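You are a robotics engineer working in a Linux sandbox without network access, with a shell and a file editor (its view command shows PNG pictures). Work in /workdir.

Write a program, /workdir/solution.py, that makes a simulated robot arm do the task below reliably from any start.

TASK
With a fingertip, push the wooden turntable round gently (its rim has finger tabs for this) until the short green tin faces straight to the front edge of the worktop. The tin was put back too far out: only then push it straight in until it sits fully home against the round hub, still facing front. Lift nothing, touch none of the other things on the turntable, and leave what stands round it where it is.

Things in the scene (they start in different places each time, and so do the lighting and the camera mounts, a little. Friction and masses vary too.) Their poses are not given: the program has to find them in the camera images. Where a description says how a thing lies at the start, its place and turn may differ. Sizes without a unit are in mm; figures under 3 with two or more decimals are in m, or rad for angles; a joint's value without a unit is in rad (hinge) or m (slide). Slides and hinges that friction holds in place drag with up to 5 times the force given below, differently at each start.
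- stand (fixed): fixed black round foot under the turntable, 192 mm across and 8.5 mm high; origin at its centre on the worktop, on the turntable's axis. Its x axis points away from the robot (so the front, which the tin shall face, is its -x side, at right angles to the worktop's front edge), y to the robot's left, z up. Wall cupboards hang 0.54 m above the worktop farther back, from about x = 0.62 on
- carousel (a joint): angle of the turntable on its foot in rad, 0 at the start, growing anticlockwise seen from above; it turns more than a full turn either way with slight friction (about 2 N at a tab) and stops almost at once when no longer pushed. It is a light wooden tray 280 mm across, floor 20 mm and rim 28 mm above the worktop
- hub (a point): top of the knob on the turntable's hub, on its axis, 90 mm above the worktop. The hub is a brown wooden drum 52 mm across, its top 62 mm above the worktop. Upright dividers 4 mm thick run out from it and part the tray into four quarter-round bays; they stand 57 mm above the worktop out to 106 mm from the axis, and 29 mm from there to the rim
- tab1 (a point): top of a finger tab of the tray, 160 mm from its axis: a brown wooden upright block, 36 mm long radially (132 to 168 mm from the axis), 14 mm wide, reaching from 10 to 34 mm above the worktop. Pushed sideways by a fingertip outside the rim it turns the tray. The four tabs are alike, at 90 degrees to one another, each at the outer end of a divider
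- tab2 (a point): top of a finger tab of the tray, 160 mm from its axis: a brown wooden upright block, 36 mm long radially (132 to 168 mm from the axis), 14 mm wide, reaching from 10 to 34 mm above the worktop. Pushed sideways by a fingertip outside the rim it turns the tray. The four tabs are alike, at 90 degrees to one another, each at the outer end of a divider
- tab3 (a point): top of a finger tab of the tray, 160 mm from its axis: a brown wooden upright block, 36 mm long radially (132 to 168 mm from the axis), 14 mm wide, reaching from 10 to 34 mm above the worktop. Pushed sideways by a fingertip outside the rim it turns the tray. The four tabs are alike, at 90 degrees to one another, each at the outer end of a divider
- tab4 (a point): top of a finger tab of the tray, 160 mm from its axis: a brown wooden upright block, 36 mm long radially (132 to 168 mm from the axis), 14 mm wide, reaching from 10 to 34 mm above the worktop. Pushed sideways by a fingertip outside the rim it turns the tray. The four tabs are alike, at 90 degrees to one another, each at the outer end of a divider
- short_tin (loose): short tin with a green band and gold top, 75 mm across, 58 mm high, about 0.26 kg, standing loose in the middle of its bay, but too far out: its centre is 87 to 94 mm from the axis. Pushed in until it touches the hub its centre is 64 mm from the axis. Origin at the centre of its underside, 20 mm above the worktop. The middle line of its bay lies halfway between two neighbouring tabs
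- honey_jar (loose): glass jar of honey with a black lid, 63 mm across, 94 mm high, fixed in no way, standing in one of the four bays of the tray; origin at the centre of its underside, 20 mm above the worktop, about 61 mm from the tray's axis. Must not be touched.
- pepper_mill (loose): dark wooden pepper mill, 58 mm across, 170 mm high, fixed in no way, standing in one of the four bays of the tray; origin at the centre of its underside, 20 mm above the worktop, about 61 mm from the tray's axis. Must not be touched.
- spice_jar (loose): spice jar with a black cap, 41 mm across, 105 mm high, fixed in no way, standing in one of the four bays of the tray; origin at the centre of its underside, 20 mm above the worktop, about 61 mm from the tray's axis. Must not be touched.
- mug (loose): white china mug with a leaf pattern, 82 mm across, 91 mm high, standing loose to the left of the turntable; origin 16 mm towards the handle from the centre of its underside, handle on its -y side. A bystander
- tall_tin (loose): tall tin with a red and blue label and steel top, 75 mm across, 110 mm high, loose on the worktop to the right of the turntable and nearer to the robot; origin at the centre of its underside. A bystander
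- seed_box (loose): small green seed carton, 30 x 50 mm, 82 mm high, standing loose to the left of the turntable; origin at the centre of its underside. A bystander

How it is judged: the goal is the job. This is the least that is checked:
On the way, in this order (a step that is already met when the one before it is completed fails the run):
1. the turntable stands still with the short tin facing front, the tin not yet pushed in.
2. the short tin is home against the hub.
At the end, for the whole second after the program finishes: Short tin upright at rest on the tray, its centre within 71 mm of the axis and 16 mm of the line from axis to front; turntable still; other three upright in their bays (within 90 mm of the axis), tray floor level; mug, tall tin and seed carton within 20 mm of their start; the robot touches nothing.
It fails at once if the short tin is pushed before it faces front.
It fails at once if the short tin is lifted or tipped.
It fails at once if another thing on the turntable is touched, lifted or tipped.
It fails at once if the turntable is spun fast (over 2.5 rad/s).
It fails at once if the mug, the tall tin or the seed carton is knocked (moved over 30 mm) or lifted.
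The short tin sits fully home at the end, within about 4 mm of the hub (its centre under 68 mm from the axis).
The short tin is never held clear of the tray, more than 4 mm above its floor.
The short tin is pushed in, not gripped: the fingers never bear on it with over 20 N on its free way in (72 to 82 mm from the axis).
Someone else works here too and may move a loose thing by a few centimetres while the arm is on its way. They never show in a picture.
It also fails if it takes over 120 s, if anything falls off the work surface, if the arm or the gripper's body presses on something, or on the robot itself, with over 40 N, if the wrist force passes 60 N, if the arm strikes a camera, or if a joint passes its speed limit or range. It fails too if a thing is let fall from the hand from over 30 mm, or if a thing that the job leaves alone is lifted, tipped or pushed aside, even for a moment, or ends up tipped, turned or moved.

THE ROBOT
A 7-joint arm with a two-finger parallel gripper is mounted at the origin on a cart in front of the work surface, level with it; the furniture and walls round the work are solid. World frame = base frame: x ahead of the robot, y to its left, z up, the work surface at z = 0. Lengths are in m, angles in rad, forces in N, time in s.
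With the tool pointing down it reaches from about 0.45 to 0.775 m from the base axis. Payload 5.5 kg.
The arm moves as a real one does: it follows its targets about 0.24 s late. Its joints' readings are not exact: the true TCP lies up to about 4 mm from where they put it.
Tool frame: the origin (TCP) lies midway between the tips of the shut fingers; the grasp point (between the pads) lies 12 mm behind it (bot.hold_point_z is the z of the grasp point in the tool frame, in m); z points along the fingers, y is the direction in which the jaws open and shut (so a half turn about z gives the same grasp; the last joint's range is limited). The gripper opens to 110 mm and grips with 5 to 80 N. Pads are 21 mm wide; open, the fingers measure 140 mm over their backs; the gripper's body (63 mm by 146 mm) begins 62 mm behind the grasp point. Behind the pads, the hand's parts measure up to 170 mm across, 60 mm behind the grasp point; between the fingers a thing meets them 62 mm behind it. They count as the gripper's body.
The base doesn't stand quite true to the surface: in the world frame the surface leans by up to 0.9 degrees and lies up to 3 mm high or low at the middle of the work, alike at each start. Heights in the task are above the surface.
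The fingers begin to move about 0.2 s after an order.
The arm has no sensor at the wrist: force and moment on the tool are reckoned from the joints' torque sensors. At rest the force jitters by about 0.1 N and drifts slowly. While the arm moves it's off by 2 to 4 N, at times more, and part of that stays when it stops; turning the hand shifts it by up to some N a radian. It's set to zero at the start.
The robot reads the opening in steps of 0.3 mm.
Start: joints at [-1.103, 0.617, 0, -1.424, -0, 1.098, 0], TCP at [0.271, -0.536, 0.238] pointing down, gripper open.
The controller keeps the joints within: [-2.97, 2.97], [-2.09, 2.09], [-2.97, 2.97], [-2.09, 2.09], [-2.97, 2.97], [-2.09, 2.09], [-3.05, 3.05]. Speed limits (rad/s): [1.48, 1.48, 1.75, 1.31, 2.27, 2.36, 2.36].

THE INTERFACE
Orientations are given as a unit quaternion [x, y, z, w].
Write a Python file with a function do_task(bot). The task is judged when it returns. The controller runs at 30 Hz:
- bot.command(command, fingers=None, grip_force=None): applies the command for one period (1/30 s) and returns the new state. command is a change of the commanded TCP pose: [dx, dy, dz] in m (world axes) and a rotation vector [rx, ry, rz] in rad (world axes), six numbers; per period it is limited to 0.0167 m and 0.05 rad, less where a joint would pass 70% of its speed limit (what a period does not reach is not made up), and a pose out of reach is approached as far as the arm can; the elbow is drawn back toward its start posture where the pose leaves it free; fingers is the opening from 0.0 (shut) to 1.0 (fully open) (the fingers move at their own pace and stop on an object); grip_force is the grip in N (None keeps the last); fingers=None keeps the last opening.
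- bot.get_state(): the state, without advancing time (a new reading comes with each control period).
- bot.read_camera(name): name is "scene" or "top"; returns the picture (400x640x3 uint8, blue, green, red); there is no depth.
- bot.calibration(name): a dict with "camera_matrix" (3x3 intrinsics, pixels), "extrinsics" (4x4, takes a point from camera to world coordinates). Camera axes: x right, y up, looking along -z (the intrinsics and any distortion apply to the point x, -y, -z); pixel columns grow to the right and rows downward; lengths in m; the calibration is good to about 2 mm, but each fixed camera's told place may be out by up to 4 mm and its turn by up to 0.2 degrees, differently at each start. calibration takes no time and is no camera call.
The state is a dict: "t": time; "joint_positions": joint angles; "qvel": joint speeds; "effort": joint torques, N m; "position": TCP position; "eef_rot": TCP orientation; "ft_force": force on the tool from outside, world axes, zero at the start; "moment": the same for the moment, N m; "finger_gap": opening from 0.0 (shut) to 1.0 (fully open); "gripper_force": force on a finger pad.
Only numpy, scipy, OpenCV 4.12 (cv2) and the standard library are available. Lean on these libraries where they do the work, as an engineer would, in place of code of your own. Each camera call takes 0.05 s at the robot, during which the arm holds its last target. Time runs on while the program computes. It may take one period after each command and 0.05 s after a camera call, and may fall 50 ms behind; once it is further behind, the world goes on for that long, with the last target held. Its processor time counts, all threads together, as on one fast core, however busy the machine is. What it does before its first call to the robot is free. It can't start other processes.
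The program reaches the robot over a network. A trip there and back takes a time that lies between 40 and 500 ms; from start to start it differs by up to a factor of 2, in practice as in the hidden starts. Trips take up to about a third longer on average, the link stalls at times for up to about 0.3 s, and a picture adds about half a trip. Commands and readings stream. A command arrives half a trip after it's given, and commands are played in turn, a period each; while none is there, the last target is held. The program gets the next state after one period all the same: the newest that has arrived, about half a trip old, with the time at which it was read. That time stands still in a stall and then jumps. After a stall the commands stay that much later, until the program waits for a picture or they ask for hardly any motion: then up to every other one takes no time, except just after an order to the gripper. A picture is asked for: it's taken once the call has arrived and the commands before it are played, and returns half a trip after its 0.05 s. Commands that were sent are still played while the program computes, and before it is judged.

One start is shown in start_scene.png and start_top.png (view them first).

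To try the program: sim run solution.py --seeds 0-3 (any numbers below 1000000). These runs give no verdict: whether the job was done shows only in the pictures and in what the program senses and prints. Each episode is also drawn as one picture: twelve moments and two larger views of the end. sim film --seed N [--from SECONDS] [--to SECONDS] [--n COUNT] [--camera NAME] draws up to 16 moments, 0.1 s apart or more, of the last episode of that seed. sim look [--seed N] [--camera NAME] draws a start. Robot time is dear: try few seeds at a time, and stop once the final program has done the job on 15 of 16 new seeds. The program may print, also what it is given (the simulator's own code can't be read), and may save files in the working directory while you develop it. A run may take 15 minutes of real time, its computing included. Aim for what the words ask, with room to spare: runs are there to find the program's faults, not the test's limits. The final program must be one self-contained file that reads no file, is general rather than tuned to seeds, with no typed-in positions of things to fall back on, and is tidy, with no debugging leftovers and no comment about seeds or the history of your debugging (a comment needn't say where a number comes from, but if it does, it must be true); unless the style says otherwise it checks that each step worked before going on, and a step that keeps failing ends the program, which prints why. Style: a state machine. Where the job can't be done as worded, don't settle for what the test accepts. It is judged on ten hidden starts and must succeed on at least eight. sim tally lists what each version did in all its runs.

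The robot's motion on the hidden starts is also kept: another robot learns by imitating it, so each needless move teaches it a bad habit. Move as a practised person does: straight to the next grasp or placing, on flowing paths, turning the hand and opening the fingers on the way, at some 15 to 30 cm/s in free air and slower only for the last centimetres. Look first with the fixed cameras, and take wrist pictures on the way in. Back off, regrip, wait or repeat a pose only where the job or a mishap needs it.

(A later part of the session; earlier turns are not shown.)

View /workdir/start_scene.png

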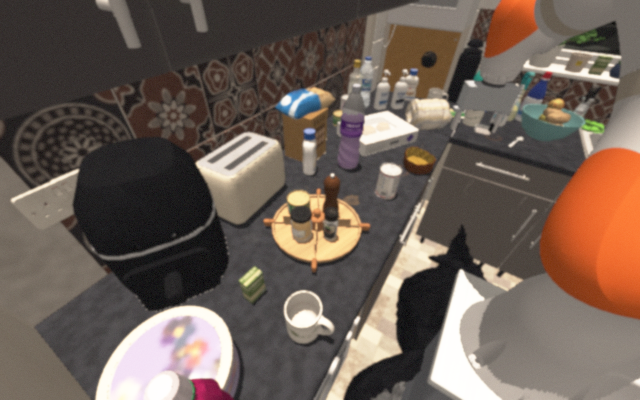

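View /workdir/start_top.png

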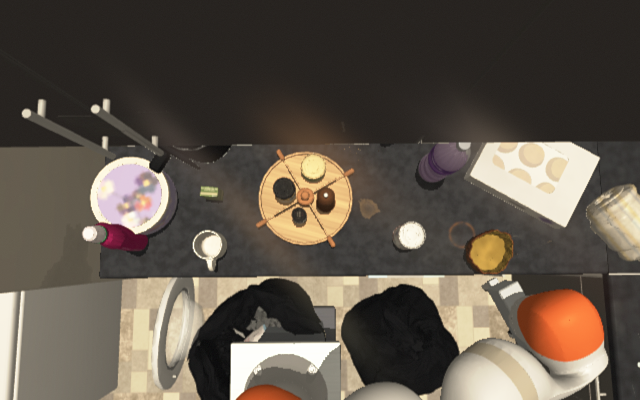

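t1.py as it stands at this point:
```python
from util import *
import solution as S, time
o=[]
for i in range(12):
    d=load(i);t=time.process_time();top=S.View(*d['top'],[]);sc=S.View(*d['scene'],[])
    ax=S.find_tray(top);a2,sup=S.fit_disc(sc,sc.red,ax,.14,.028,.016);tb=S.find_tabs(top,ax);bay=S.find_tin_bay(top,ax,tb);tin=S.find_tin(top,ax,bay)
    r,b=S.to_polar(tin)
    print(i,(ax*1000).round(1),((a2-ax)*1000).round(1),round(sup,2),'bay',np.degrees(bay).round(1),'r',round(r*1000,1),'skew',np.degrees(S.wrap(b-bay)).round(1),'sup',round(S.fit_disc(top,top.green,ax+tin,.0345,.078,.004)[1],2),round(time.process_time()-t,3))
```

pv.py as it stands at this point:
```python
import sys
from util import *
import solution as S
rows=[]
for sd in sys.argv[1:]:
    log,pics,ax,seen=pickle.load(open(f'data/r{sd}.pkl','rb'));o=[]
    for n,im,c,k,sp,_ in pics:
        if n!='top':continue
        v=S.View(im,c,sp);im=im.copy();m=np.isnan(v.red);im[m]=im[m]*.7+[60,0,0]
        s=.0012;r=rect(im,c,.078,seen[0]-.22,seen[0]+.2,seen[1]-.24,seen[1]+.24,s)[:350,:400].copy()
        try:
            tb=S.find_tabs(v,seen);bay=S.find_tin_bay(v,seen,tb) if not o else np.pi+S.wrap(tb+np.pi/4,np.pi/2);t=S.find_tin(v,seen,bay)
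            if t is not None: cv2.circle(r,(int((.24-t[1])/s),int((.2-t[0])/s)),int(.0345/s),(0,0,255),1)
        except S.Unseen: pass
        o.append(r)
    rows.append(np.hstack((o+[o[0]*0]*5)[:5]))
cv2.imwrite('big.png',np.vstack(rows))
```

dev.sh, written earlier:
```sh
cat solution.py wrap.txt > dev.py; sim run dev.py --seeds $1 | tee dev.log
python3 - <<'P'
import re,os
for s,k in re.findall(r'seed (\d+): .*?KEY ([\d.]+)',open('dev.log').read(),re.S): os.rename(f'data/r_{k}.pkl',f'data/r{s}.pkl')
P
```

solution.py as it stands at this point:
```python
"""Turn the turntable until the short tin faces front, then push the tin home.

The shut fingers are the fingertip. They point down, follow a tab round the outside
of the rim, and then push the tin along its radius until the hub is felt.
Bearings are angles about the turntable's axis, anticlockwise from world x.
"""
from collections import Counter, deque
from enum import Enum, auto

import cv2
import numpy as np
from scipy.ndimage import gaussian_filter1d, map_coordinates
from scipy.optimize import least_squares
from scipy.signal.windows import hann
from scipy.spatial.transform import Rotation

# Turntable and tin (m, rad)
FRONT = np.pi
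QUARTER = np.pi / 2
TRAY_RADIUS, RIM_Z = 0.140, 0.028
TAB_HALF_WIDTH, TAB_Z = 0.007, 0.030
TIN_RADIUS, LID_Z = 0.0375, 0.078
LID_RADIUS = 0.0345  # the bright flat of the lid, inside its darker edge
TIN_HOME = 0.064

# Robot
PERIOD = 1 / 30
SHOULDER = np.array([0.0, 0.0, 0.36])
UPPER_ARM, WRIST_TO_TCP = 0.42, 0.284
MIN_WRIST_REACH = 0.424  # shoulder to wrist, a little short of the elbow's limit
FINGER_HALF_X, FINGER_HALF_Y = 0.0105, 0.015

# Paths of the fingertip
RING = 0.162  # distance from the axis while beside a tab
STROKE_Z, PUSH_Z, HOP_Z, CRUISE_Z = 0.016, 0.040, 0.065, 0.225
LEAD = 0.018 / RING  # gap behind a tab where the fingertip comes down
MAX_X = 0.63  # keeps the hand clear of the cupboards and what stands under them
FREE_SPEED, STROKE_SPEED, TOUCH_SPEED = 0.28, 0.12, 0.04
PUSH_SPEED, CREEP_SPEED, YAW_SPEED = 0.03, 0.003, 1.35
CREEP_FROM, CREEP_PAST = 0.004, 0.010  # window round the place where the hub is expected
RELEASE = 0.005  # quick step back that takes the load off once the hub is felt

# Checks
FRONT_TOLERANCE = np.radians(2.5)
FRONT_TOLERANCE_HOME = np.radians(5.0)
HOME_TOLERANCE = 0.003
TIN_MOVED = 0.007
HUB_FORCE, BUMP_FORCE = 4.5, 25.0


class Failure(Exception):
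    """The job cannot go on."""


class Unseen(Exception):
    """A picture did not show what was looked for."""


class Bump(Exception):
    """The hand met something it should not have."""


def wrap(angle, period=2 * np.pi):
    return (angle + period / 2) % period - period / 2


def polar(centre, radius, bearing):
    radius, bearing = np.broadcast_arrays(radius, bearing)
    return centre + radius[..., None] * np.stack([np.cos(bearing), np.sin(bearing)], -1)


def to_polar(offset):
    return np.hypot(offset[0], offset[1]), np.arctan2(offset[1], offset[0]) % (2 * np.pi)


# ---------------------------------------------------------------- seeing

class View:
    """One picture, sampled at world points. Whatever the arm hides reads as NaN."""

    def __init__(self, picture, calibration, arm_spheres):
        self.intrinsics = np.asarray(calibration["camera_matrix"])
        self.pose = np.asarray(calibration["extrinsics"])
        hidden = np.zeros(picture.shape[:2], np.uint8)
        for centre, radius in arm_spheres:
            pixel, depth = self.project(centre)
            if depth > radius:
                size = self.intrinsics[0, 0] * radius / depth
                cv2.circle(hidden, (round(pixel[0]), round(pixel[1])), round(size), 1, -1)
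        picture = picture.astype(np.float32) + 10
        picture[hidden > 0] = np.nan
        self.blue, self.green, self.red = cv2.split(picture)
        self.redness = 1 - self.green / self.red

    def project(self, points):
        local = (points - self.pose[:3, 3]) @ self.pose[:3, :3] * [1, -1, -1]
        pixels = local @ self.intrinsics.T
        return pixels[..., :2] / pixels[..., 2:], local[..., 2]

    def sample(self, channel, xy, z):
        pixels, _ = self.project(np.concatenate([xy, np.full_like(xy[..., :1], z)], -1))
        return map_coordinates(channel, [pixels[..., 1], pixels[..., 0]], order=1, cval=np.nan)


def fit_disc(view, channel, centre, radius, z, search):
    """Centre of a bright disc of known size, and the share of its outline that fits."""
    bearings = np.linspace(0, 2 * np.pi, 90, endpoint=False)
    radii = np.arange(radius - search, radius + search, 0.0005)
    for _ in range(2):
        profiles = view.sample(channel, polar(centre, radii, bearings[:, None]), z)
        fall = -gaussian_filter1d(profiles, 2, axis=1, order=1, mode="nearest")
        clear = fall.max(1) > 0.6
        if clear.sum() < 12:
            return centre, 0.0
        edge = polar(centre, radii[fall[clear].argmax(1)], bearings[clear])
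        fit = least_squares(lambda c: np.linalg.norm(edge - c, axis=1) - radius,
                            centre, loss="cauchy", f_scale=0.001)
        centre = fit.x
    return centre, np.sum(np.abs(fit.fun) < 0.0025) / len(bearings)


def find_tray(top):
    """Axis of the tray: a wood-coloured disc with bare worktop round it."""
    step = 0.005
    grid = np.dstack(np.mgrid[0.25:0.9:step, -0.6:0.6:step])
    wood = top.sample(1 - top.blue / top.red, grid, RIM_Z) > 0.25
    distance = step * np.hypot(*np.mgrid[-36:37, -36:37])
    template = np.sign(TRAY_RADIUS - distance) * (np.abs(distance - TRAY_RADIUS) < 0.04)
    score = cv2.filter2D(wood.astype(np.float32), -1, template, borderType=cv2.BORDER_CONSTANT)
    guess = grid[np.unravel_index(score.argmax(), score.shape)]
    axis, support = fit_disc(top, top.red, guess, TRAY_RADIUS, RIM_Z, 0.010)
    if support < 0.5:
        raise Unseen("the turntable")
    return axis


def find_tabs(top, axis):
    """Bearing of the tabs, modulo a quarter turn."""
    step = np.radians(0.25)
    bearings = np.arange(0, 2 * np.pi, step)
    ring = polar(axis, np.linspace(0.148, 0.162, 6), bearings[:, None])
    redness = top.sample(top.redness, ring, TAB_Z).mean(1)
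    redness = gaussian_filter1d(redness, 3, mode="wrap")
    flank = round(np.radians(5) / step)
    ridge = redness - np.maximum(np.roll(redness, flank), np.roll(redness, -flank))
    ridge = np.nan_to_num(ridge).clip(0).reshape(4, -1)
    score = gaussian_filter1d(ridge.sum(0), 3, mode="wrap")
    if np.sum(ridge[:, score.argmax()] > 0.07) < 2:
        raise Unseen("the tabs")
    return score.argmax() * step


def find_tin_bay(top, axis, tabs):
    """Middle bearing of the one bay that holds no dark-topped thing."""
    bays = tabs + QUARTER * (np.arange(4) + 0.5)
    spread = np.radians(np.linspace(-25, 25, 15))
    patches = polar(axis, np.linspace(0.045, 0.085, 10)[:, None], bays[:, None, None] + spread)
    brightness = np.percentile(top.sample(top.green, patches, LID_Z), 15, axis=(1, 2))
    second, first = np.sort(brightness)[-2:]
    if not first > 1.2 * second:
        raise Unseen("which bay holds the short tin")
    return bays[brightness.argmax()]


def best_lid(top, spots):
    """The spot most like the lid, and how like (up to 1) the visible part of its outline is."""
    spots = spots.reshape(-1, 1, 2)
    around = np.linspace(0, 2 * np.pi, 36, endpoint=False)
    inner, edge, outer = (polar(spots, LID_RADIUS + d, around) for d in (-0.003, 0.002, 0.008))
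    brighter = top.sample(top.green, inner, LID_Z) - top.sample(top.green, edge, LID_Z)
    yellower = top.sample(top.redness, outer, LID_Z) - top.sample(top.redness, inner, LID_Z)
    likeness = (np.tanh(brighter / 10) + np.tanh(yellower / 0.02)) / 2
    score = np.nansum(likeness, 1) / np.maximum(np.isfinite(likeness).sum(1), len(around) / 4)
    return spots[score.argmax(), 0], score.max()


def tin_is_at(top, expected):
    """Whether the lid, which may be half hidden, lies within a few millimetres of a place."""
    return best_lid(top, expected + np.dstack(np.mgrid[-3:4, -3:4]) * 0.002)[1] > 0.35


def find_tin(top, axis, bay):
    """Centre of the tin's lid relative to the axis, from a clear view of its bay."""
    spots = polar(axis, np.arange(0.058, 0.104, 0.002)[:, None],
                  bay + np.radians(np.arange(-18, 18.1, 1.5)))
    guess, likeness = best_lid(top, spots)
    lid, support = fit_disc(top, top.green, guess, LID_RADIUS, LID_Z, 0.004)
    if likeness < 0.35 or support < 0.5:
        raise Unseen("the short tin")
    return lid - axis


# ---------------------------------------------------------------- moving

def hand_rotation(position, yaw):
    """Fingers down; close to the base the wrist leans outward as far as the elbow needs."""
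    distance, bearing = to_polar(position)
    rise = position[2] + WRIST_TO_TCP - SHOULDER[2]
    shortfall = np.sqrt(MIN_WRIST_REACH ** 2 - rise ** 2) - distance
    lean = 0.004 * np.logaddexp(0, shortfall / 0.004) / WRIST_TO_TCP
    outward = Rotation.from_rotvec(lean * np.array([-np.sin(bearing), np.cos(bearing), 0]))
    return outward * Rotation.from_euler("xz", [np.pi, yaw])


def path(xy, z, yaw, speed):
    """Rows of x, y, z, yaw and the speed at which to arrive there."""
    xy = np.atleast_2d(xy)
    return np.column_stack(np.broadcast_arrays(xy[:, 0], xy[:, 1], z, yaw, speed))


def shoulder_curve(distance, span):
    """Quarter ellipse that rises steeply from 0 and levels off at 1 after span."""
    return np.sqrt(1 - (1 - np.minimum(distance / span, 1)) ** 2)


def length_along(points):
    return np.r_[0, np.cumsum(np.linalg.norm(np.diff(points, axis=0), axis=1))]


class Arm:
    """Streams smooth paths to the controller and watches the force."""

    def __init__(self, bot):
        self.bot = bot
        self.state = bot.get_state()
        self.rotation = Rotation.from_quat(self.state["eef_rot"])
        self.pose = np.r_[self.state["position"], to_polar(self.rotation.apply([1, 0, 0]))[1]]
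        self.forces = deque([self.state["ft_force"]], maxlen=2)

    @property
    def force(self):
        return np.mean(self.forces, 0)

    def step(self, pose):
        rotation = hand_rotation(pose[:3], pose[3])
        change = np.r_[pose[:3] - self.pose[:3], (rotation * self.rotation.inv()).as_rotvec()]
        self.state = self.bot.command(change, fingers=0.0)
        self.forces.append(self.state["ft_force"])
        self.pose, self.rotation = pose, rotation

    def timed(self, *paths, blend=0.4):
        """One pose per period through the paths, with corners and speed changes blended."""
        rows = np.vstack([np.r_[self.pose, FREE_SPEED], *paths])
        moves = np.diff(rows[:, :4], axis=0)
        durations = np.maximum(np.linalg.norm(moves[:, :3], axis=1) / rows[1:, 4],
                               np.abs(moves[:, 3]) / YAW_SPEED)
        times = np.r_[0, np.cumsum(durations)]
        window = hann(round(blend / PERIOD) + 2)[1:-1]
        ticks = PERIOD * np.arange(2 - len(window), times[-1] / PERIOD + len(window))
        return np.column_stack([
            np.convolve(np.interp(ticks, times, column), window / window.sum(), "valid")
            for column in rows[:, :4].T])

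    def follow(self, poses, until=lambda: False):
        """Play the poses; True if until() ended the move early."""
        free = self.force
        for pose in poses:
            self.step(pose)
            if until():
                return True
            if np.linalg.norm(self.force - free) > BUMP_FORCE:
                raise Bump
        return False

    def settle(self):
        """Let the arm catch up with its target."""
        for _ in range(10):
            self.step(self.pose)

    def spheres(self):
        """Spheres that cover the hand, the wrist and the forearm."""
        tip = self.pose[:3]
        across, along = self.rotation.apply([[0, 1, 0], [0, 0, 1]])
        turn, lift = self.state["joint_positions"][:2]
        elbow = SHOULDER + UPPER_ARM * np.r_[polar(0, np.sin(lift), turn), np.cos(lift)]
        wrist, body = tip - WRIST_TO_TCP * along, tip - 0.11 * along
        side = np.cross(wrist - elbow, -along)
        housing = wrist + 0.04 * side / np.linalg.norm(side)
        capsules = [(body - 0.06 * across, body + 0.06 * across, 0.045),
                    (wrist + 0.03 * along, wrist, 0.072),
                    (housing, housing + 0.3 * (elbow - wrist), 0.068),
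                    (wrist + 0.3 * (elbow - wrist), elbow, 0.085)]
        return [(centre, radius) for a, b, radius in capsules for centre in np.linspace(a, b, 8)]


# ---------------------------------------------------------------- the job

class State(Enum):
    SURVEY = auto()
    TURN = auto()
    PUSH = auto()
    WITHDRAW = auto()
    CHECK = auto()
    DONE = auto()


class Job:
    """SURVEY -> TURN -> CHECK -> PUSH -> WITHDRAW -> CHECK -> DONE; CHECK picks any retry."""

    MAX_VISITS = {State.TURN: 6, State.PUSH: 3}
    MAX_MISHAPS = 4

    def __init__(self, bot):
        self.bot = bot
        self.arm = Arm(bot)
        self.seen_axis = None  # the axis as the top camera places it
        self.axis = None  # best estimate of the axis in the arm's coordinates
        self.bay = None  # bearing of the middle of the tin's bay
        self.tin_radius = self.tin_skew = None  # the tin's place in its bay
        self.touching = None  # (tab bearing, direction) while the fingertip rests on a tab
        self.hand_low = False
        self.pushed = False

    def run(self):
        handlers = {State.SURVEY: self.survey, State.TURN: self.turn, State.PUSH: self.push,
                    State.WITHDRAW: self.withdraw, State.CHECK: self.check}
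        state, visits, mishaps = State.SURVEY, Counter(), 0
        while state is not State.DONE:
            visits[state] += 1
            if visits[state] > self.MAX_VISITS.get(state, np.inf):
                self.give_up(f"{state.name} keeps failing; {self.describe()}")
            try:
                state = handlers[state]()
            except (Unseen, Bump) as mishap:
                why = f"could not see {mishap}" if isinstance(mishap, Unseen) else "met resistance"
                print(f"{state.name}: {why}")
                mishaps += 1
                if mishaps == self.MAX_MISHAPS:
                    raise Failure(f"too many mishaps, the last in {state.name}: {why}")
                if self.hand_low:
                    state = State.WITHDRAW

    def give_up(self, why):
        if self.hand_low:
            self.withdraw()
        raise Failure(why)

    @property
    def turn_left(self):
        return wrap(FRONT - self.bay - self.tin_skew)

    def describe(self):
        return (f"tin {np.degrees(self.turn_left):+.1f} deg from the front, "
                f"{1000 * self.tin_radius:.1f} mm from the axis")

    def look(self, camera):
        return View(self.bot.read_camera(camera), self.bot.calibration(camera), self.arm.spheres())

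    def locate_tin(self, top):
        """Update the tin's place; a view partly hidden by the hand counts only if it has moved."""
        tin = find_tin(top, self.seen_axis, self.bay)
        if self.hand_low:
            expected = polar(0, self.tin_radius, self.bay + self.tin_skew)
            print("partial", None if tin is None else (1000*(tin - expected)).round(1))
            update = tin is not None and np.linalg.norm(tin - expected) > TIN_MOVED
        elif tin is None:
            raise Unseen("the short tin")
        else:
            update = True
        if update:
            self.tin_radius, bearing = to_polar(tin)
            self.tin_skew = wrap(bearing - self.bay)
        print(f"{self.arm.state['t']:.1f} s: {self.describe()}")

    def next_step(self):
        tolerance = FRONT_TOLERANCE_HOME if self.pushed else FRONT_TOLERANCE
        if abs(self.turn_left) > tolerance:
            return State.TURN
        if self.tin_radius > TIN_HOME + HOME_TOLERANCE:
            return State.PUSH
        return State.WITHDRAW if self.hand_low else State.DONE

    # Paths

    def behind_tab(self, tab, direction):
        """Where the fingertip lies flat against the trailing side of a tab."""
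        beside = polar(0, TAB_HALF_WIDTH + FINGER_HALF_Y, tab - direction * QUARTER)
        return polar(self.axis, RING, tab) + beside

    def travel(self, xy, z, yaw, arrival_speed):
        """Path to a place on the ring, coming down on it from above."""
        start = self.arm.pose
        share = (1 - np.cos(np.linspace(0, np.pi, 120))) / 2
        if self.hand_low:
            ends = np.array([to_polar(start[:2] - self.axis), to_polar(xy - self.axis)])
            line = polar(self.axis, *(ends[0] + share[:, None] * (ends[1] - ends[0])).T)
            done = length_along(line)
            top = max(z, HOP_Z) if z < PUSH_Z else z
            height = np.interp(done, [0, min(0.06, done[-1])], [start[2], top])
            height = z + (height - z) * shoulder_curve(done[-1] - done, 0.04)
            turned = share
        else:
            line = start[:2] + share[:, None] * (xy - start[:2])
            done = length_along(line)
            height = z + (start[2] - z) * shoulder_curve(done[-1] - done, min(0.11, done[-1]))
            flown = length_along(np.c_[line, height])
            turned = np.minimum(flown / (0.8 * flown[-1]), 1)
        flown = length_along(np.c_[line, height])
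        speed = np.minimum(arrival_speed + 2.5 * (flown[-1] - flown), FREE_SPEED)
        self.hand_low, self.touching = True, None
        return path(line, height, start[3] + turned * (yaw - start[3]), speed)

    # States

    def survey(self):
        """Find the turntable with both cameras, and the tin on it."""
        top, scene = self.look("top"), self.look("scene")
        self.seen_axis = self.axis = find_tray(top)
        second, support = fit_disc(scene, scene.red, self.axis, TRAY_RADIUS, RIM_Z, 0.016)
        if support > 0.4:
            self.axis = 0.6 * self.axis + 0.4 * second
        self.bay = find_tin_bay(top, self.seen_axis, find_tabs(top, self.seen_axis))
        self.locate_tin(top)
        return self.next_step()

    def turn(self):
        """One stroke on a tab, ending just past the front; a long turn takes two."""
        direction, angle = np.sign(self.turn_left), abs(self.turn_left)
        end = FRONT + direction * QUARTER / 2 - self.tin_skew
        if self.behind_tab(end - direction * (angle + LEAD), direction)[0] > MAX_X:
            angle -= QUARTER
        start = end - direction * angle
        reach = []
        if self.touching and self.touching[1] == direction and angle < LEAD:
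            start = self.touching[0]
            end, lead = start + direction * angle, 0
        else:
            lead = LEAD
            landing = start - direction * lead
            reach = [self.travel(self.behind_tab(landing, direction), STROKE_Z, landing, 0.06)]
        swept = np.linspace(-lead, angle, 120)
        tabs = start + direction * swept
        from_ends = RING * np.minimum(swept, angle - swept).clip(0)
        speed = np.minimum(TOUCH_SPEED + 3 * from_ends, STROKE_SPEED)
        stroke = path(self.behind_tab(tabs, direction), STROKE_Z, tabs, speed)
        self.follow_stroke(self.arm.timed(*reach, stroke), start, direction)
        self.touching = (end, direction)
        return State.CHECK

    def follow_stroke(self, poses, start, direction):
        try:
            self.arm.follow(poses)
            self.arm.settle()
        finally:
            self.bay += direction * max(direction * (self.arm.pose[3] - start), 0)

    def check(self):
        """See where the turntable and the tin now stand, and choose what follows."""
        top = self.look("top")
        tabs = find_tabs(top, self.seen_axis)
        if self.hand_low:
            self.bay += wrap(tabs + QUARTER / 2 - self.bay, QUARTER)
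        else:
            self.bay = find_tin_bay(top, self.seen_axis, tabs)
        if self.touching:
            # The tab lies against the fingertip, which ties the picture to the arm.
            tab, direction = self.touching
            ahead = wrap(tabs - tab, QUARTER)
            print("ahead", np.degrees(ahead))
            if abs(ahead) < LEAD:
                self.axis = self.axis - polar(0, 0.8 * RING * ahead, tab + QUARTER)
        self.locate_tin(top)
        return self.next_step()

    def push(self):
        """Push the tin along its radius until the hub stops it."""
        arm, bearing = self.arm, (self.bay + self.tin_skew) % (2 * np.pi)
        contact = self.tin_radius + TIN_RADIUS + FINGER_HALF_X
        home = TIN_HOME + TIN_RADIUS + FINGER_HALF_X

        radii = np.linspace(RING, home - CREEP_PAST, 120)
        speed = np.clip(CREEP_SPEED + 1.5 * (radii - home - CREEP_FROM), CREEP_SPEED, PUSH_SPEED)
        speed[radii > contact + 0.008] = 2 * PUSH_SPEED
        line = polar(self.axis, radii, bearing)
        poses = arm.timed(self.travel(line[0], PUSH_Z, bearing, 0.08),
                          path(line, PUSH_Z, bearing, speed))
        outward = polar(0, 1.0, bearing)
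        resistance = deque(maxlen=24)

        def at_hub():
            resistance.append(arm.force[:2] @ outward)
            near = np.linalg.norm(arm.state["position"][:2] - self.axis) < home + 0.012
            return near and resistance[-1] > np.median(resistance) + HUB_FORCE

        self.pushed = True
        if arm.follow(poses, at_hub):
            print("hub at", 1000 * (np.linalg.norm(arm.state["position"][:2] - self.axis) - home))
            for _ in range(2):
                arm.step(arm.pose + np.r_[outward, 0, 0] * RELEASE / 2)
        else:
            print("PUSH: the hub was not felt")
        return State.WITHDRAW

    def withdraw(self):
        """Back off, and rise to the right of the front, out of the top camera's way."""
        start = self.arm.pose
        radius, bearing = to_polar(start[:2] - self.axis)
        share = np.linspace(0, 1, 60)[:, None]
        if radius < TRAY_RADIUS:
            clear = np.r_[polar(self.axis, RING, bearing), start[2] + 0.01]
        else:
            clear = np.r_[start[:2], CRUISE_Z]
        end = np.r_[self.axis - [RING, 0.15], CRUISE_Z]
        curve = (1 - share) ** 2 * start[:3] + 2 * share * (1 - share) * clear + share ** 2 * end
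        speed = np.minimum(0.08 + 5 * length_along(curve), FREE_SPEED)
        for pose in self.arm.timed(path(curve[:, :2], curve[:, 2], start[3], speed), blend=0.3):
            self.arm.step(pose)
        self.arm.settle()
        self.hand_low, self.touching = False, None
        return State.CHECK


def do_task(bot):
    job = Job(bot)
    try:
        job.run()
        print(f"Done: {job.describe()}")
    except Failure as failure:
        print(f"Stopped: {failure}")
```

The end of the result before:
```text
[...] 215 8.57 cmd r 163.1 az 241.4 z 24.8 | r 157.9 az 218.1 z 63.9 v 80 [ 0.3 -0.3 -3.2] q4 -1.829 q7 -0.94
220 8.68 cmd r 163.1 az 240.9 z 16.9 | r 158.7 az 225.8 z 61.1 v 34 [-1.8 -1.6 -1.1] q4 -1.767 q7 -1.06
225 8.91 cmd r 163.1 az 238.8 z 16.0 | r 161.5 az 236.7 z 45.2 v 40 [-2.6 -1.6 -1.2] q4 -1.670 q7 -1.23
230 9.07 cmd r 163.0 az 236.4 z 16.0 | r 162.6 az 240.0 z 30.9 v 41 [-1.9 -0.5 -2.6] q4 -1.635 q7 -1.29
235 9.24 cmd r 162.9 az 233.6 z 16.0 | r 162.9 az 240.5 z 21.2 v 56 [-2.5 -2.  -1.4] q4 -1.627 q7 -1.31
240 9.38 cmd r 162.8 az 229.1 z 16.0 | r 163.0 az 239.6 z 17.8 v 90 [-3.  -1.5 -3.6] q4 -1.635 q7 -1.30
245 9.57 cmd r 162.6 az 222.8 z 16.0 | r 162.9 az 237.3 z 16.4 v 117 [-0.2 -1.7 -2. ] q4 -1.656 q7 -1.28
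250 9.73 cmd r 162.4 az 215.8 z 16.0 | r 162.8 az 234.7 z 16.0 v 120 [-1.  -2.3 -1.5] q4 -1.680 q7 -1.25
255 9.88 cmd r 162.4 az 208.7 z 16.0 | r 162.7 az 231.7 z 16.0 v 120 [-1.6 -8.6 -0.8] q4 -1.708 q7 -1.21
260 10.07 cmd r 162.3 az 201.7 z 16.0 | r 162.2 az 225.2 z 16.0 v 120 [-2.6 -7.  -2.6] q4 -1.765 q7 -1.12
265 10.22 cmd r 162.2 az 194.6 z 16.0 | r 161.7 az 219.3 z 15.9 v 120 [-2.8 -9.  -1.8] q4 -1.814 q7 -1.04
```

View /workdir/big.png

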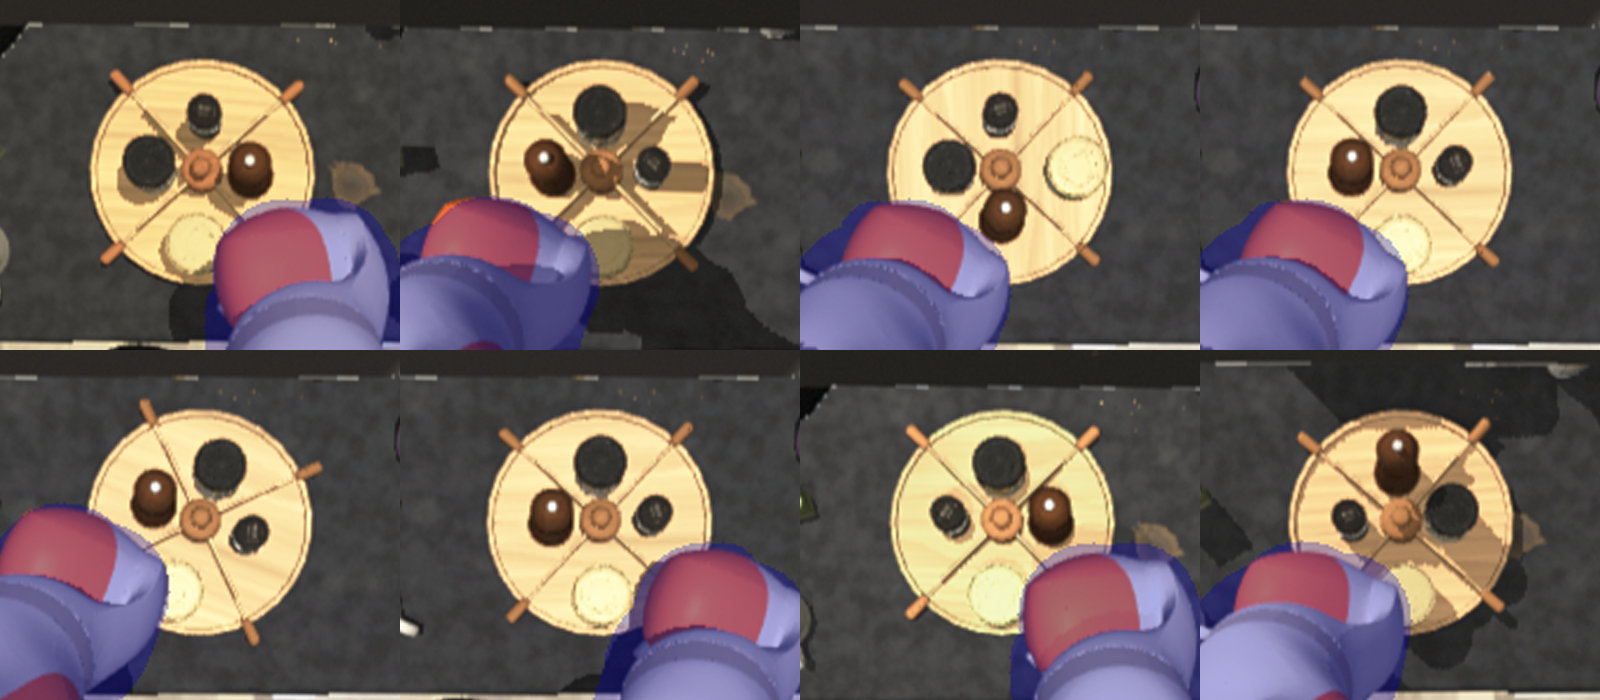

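```bash
cd /workdir; python3 - <<'E'
s=open('solution.py').read()
def rep(a,b):
    global s
    assert a in s,a
    s=s.replace(a,b)
def cut(a,b,new):
    global s
    i=s.index(a);j=s.index(b,i);s=s[:i]+new+s[j:]
rep("wrist, 0.072)","wrist, 0.078)")
rep("[1] > 0.35","[1] > 0.55")
rep("0.004, 0.010  #","0.0025, 0.010  #")
rep("CREEP_SPEED + 1.5 *","CREEP_SPEED + 2 *")
rep("4.5, 25.0","4.5, 30.0")
rep("np.radians(5.0)","np.radians(7.0)")
rep("TIN_MOVED = 0.007","SKEW_NOISE = np.radians(1.5)  # up to this, the tin counts as in the middle of its bay")
rep("MAX_X = 0.63  # keeps the hand clear of the cupboards and what stands under them",
    "MAX_TIP_X, MAX_WRIST_X = 0.63, 0.58  # clear of the cupboards and what stands under them")
rep("> MAX_X","> MAX_TIP_X")
cut("def hand_rotation","def path(",'''def soft_excess(length):
    """max(length, 0) with the corner rounded over a few millimetres."""
    return 0.004 * np.logaddexp(0, length / 0.004)


def hand_rotation(position, yaw):
    """Fingers down, leaning just enough to spare the elbow and keep the wrist off the back."""
    distance, bearing = to_polar(position)
    rise = position[2] + WRIST_TO_TCP - SHOULDER[2]
    shift = polar(0, soft_excess(np.sqrt(MIN_WRIST_REACH ** 2 - rise ** 2) - distance), bearing)
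    shift[0] -= soft_excess(position[0] - MAX_WRIST_X)
    lean = Rotation.from_rotvec(np.array([-shift[1], shift[0], 0]) / WRIST_TO_TCP)
    return lean * Rotation.from_euler("xz", [np.pi, yaw])


''')
rep('''    def follow(self, poses, until=lambda: False):
        """Play the poses; True if until() ended the move early."""''','''    def follow(self, poses, until=lambda: False):
        """Play the poses, stopping at a bump; True if until() ended the move early."""''')
cut("    @property\n    def turn_left","    def next_step",'''    @property
    def aim_skew(self):
        return self.tin_skew - np.clip(self.tin_skew, -SKEW_NOISE, SKEW_NOISE)

    @property
    def turn_left(self):
        return wrap(FRONT - self.bay - self.aim_skew)

    def describe(self):
        off_front = np.degrees(wrap(self.bay + self.tin_skew - FRONT))
        return f"tin {off_front:+.1f} deg from the front, {1000 * self.tin_radius:.1f} mm from the axis"

    def look(self, camera):
        return View(self.bot.read_camera(camera), self.bot.calibration(camera), self.arm.spheres())

    def locate_tin(self, top):
        """Find the tin afresh, in a picture that the arm leaves clear."""
        bay = find_tin_bay(top, self.seen_axis, find_tabs(top, self.seen_axis))
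        self.tin_radius, bearing = to_polar(find_tin(top, self.seen_axis, bay))
        self.bay, self.tin_skew = bay, wrap(bearing - bay)

''')
rep('''        if abs(self.turn_left) > tolerance:
            return State.TURN
        if self.tin_radius > TIN_HOME + HOME_TOLERANCE:
            return State.PUSH
        return State.WITHDRAW if self.hand_low else State.DONE
''','''        print(f"{self.arm.state['t']:.1f} s: {self.describe()}")
        if abs(self.turn_left) > tolerance:
            return State.TURN
        if self.tin_radius > TIN_HOME + HOME_TOLERANCE:
            return State.PUSH
        return State.WITHDRAW if self.hand_low else State.DONE
''')
rep('''        self.bay = find_tin_bay(top, self.seen_axis, find_tabs(top, self.seen_axis))
        self.locate_tin(top)''','''        self.locate_tin(top)''')
cut("    def turn(self)","    def push(self)",'''    def turn(self):
        """One stroke on a tab, which ends beside the front bay; a long turn takes two."""
        direction, angle = np.sign(self.turn_left), abs(self.turn_left)
        end = FRONT + direction * QUARTER / 2 - self.aim_skew
        if self.behind_tab(end - direction * (angle + LEAD), direction)[0] > MAX_TIP_X:
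            angle -= QUARTER
        start = end - direction * angle
        if self.touching is not None and abs(start - self.touching) < LEAD:
            lead, reach = 0, []
        else:
            landing = start - direction * LEAD
            lead = LEAD
            reach = [self.travel(self.behind_tab(landing, direction), STROKE_Z, landing, 0.06)]
        swept = np.linspace(-lead, angle, 120)
        tab = start + direction * swept
        from_ends = RING * np.minimum(swept, angle - swept).clip(0)
        speed = np.minimum(TOUCH_SPEED + 3 * from_ends, STROKE_SPEED)
        stroke = path(self.behind_tab(tab, direction), STROKE_Z, tab, speed)
        self.arm.follow(self.arm.timed(*reach, stroke))
        self.arm.settle()
        self.bay += direction * angle
        self.touching = end
        return State.CHECK_TURN

    def check_turn(self):
        """With the fingertip still on the tab, see how far the turntable has come."""
        top = self.look("top")
        tabs = find_tabs(top, self.seen_axis)
        ahead = wrap(tabs - self.touching, QUARTER)
        if abs(ahead) > LEAD:
            raise Unseen("the tab at the fingertip")
        # The tab lies against the fingertip, which ties the picture to the arm.
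        self.axis = self.axis - polar(0, 0.8 * RING * ahead, self.touching + QUARTER)
        self.bay += wrap(tabs + QUARTER / 2 - self.bay, QUARTER)
        if not tin_is_at(top, polar(self.seen_axis, self.tin_radius, self.bay + self.tin_skew)):
            raise Unseen("the short tin where it was in its bay")
        return self.next_step()

    def check_tin(self):
        """With the hand out of the way, see where the tin stands."""
        self.locate_tin(self.look("top"))
        return self.next_step()

''')
rep("(self.bay + self.tin_skew) % (2 * np.pi)","(self.bay + self.aim_skew) % (2 * np.pi)")
cut('            print("hub at"','            for _ in','')
cut("        share = np.linspace(0, 1, 60)[:, None]","        for pose in self.arm.timed(path(curve",'''        end = np.r_[self.axis - [RING, 0.15], CRUISE_Z]
        if radius < TRAY_RADIUS:
            back = np.r_[polar(self.axis, RING, bearing), start[2] + 0.01]
            t = np.linspace(0, 1, 60)[:, None]
            curve = (1 - t) ** 2 * start[:3] + 2 * t * (1 - t) * back + t ** 2 * end
        else:
            curve = np.vstack([np.linspace(start[:3], np.r_[start[:2], CRUISE_Z], 30), end])
        speed = np.minimum(0.08 + 5 * length_along(curve), FREE_SPEED)
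''')
rep("        self.hand_low, self.touching = False, None\n        return State.CHECK\n","        self.hand_low, self.touching = False, None\n        return State.CHECK_TIN\n")
rep('''    TURN = auto()
    PUSH = auto()
    WITHDRAW = auto()
    CHECK = auto()''','''    TURN = auto()
    CHECK_TURN = auto()
    PUSH = auto()
    WITHDRAW = auto()
    CHECK_TIN = auto()''')
rep('''    """SURVEY -> TURN -> CHECK -> PUSH -> WITHDRAW -> CHECK -> DONE; CHECK picks any retry."""''','''    """SURVEY -> TURN -> CHECK_TURN -> PUSH -> WITHDRAW -> CHECK_TIN -> DONE.

    Each check goes on to whatever is still needed. After a mishap the hand withdraws
    and the tin is found afresh.
    """''')
rep('''        handlers = {State.SURVEY: self.survey, State.TURN: self.turn, State.PUSH: self.push,
                    State.WITHDRAW: self.withdraw, State.CHECK: self.check}''','''        handlers = {State.SURVEY: self.survey, State.TURN: self.turn,
                    State.CHECK_TURN: self.check_turn, State.PUSH: self.push,
                    State.WITHDRAW: self.withdraw, State.CHECK_TIN: self.check_tin}''')
rep("# (tab bearing, direction) while the fingertip rests on a tab","# bearing of the tab on which the fingertip rests")
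rep('''        off_front = np.degrees(wrap(self.bay + self.tin_skew - FRONT))
        return f"tin {off_front:+.1f} deg from the front, {1000 * self.tin_radius:.1f} mm from the axis"''','''        angle = np.degrees(wrap(self.bay + self.tin_skew - FRONT))
        return f"tin {angle:+.1f} deg from the front, {1000 * self.tin_radius:.1f} mm from the axis"''')
open('solution.py','w').write(s)
E
python3 t1.py | cut -c1-90; bash dev.sh 0; bash dev.sh 5-7; bash dev.sh 9; python3 pv.py 0 5 6 7 9
```

View /workdir/big.png

```text
0 [ 589.1 -103.9] [-8.5  1.6] 0.72 bay 389.5 r 85.3 skew -0.3 sup 0.99 0.029
1 [551.7 -55.6] [2.1 1. ] 0.71 bay 91.5 r 89.7 skew 1.7 sup 0.99 0.025
2 [570.  -88.7] [-7.6  9.3] 0.71 bay 272.5 r 95.2 skew -0.5 sup 0.93 0.024
3 [ 556.8 -157.4] [-0.3  6.3] 0.67 bay 354.0 r 90.0 skew -1.4 sup 0.9 0.025
4 [563.7 -55. ] [2.9 0.2] 0.68 bay 84.0 r 90.0 skew -0.5 sup 0.97 0.022
5 [562.3 -65. ] [3.3 2. ] 0.69 bay 334.2 r 90.5 skew 1.3 sup 0.92 0.022
6 [ 577.2 -110.2] [0.7 3.4] 0.63 bay 48.8 r 89.3 skew 0.2 sup 1.0 0.022
7 [587.8 -31.9] [-6.1  3. ] 0.73 bay 221.8 r 91.0 skew -2.4 sup 0.99 0.024
8 [555.5 -22. ] [2.2 3. ] 0.62 bay 342.5 r 89.0 skew 0.6 sup 0.98 0.023
9 [ 559.6 -137.2] [-9.   4.4] 0.78 bay 100.5 r 87.1 skew 5.0 sup 0.99 0.021
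10 [575.5 -69.8] [-3.4  3.5] 0.6 bay 52.8 r 85.1 skew 1.6 sup 0.99 0.023
11 [ 547.5 -103.2] [0.9 6.2] 0.6 bay 239.8 r 95.3 skew -3.0 sup 0.92 0.024
seed 0: ran (20.26 s)
  peaks (forces smoothed over 0.04 s; joint_speed as a share of its limit): {'wrist_N': 21.48, 'joint_speed': 0.6}
  printed:
    0.0 s: tin -150.8 deg from the front, 85.3 mm from the axis
    6.5 s: tin -90.5 deg from the front, 85.3 mm from the axis
    12.1 s: tin -0.3 deg from the front, 85.3 mm from the axis
    18.4 s: tin +3.0 deg from the front, 65.1 mm from the axis
    Done tin +3.0 deg from the front, 65.1 mm from the axis
    KEY 0.38828
seed 0 drawn, picture: /workdir/pics/film_21_0.png
1 run
seed 5: ran (20.45 s)
  peaks (forces smoothed over 0.04 s; joint_speed as a share of its limit): {'wrist_N': 29.85, 'joint_speed': 0.61}
  printed:
    0.0 s: tin +155.6 deg from the front, 90.5 mm from the axis
    6.4 s: tin +91.3 deg from the front, 90.5 mm from the axis
    12.2 s: tin +1.6 deg from the front, 90.5 mm from the axis
    18.5 s: tin +1.9 deg from the front, 62.3 mm from the axis
    Done tin +1.9 deg from the front, 62.3 mm from the axis
    KEY 0.36599
seed 6: stopped at 3.46 s: the arm or the gripper's body pressed on something with over 40 N (arm wrist2 on cupboard_a_c9) (3.46 s)
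  peaks (forces smoothed over 0.04 s; joint_speed as a share of its limit): {'wrist_N': 8.69, 'joint_speed': 0.35}
  printed:
    0.0 s: tin -131.1 deg from the front, 89.3 mm from the axis
seed 7: ran (14.27 s)
  peaks (forces smoothed over 0.04 s; joint_speed as a share of its limit): {'wrist_N': 21.8, 'joint_speed': 0.48}
  printed:
    0.0 s: tin +39.3 deg from the front, 91.0 mm from the axis
    5.9 s: tin -1.2 deg from the front, 91.0 mm from the axis
    12.2 s: tin +1.1 deg from the front, 64.2 mm from the axis
    Done tin +1.1 deg from the front, 64.2 mm from the axis
    KEY 0.39239
seed 5 drawn, picture: /workdir/pics/film_24_5.png
seed 6 drawn, picture: /workdir/pics/film_24_6.png
seed 7 drawn, picture: /workdir/pics/film_24_7.png
3 run
seed 9: ran (14.07 s)
  peaks (forces smoothed over 0.04 s; joint_speed as a share of its limit): {'wrist_N': 18.42, 'joint_speed': 0.43}
  printed:
    0.0 s: tin -74.5 deg from the front, 87.1 mm from the axis
    6.7 s: tin +1.5 deg from the front, 87.1 mm from the axis
    12.3 s: tin -0.7 deg from the front, 63.9 mm from the axis
    Done tin -0.7 deg from the front, 63.9 mm from the axis
    KEY 0.36234
seed 9 drawn, picture: /workdir/pics/film_25_9.png
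1 run
Traceback (most recent call last):
  File "/workdir/pv.py", line 6, in <module>
    log,pics,ax,seen=pickle.load(open(f'data/r{sd}.pkl','rb'));o=[]
                                 ~~~~^^^^^^^^^^^^^^^^^^^^^^^^
FileNotFoundError: [Errno 2] No such file or directory: 'data/r7.pkl'
```

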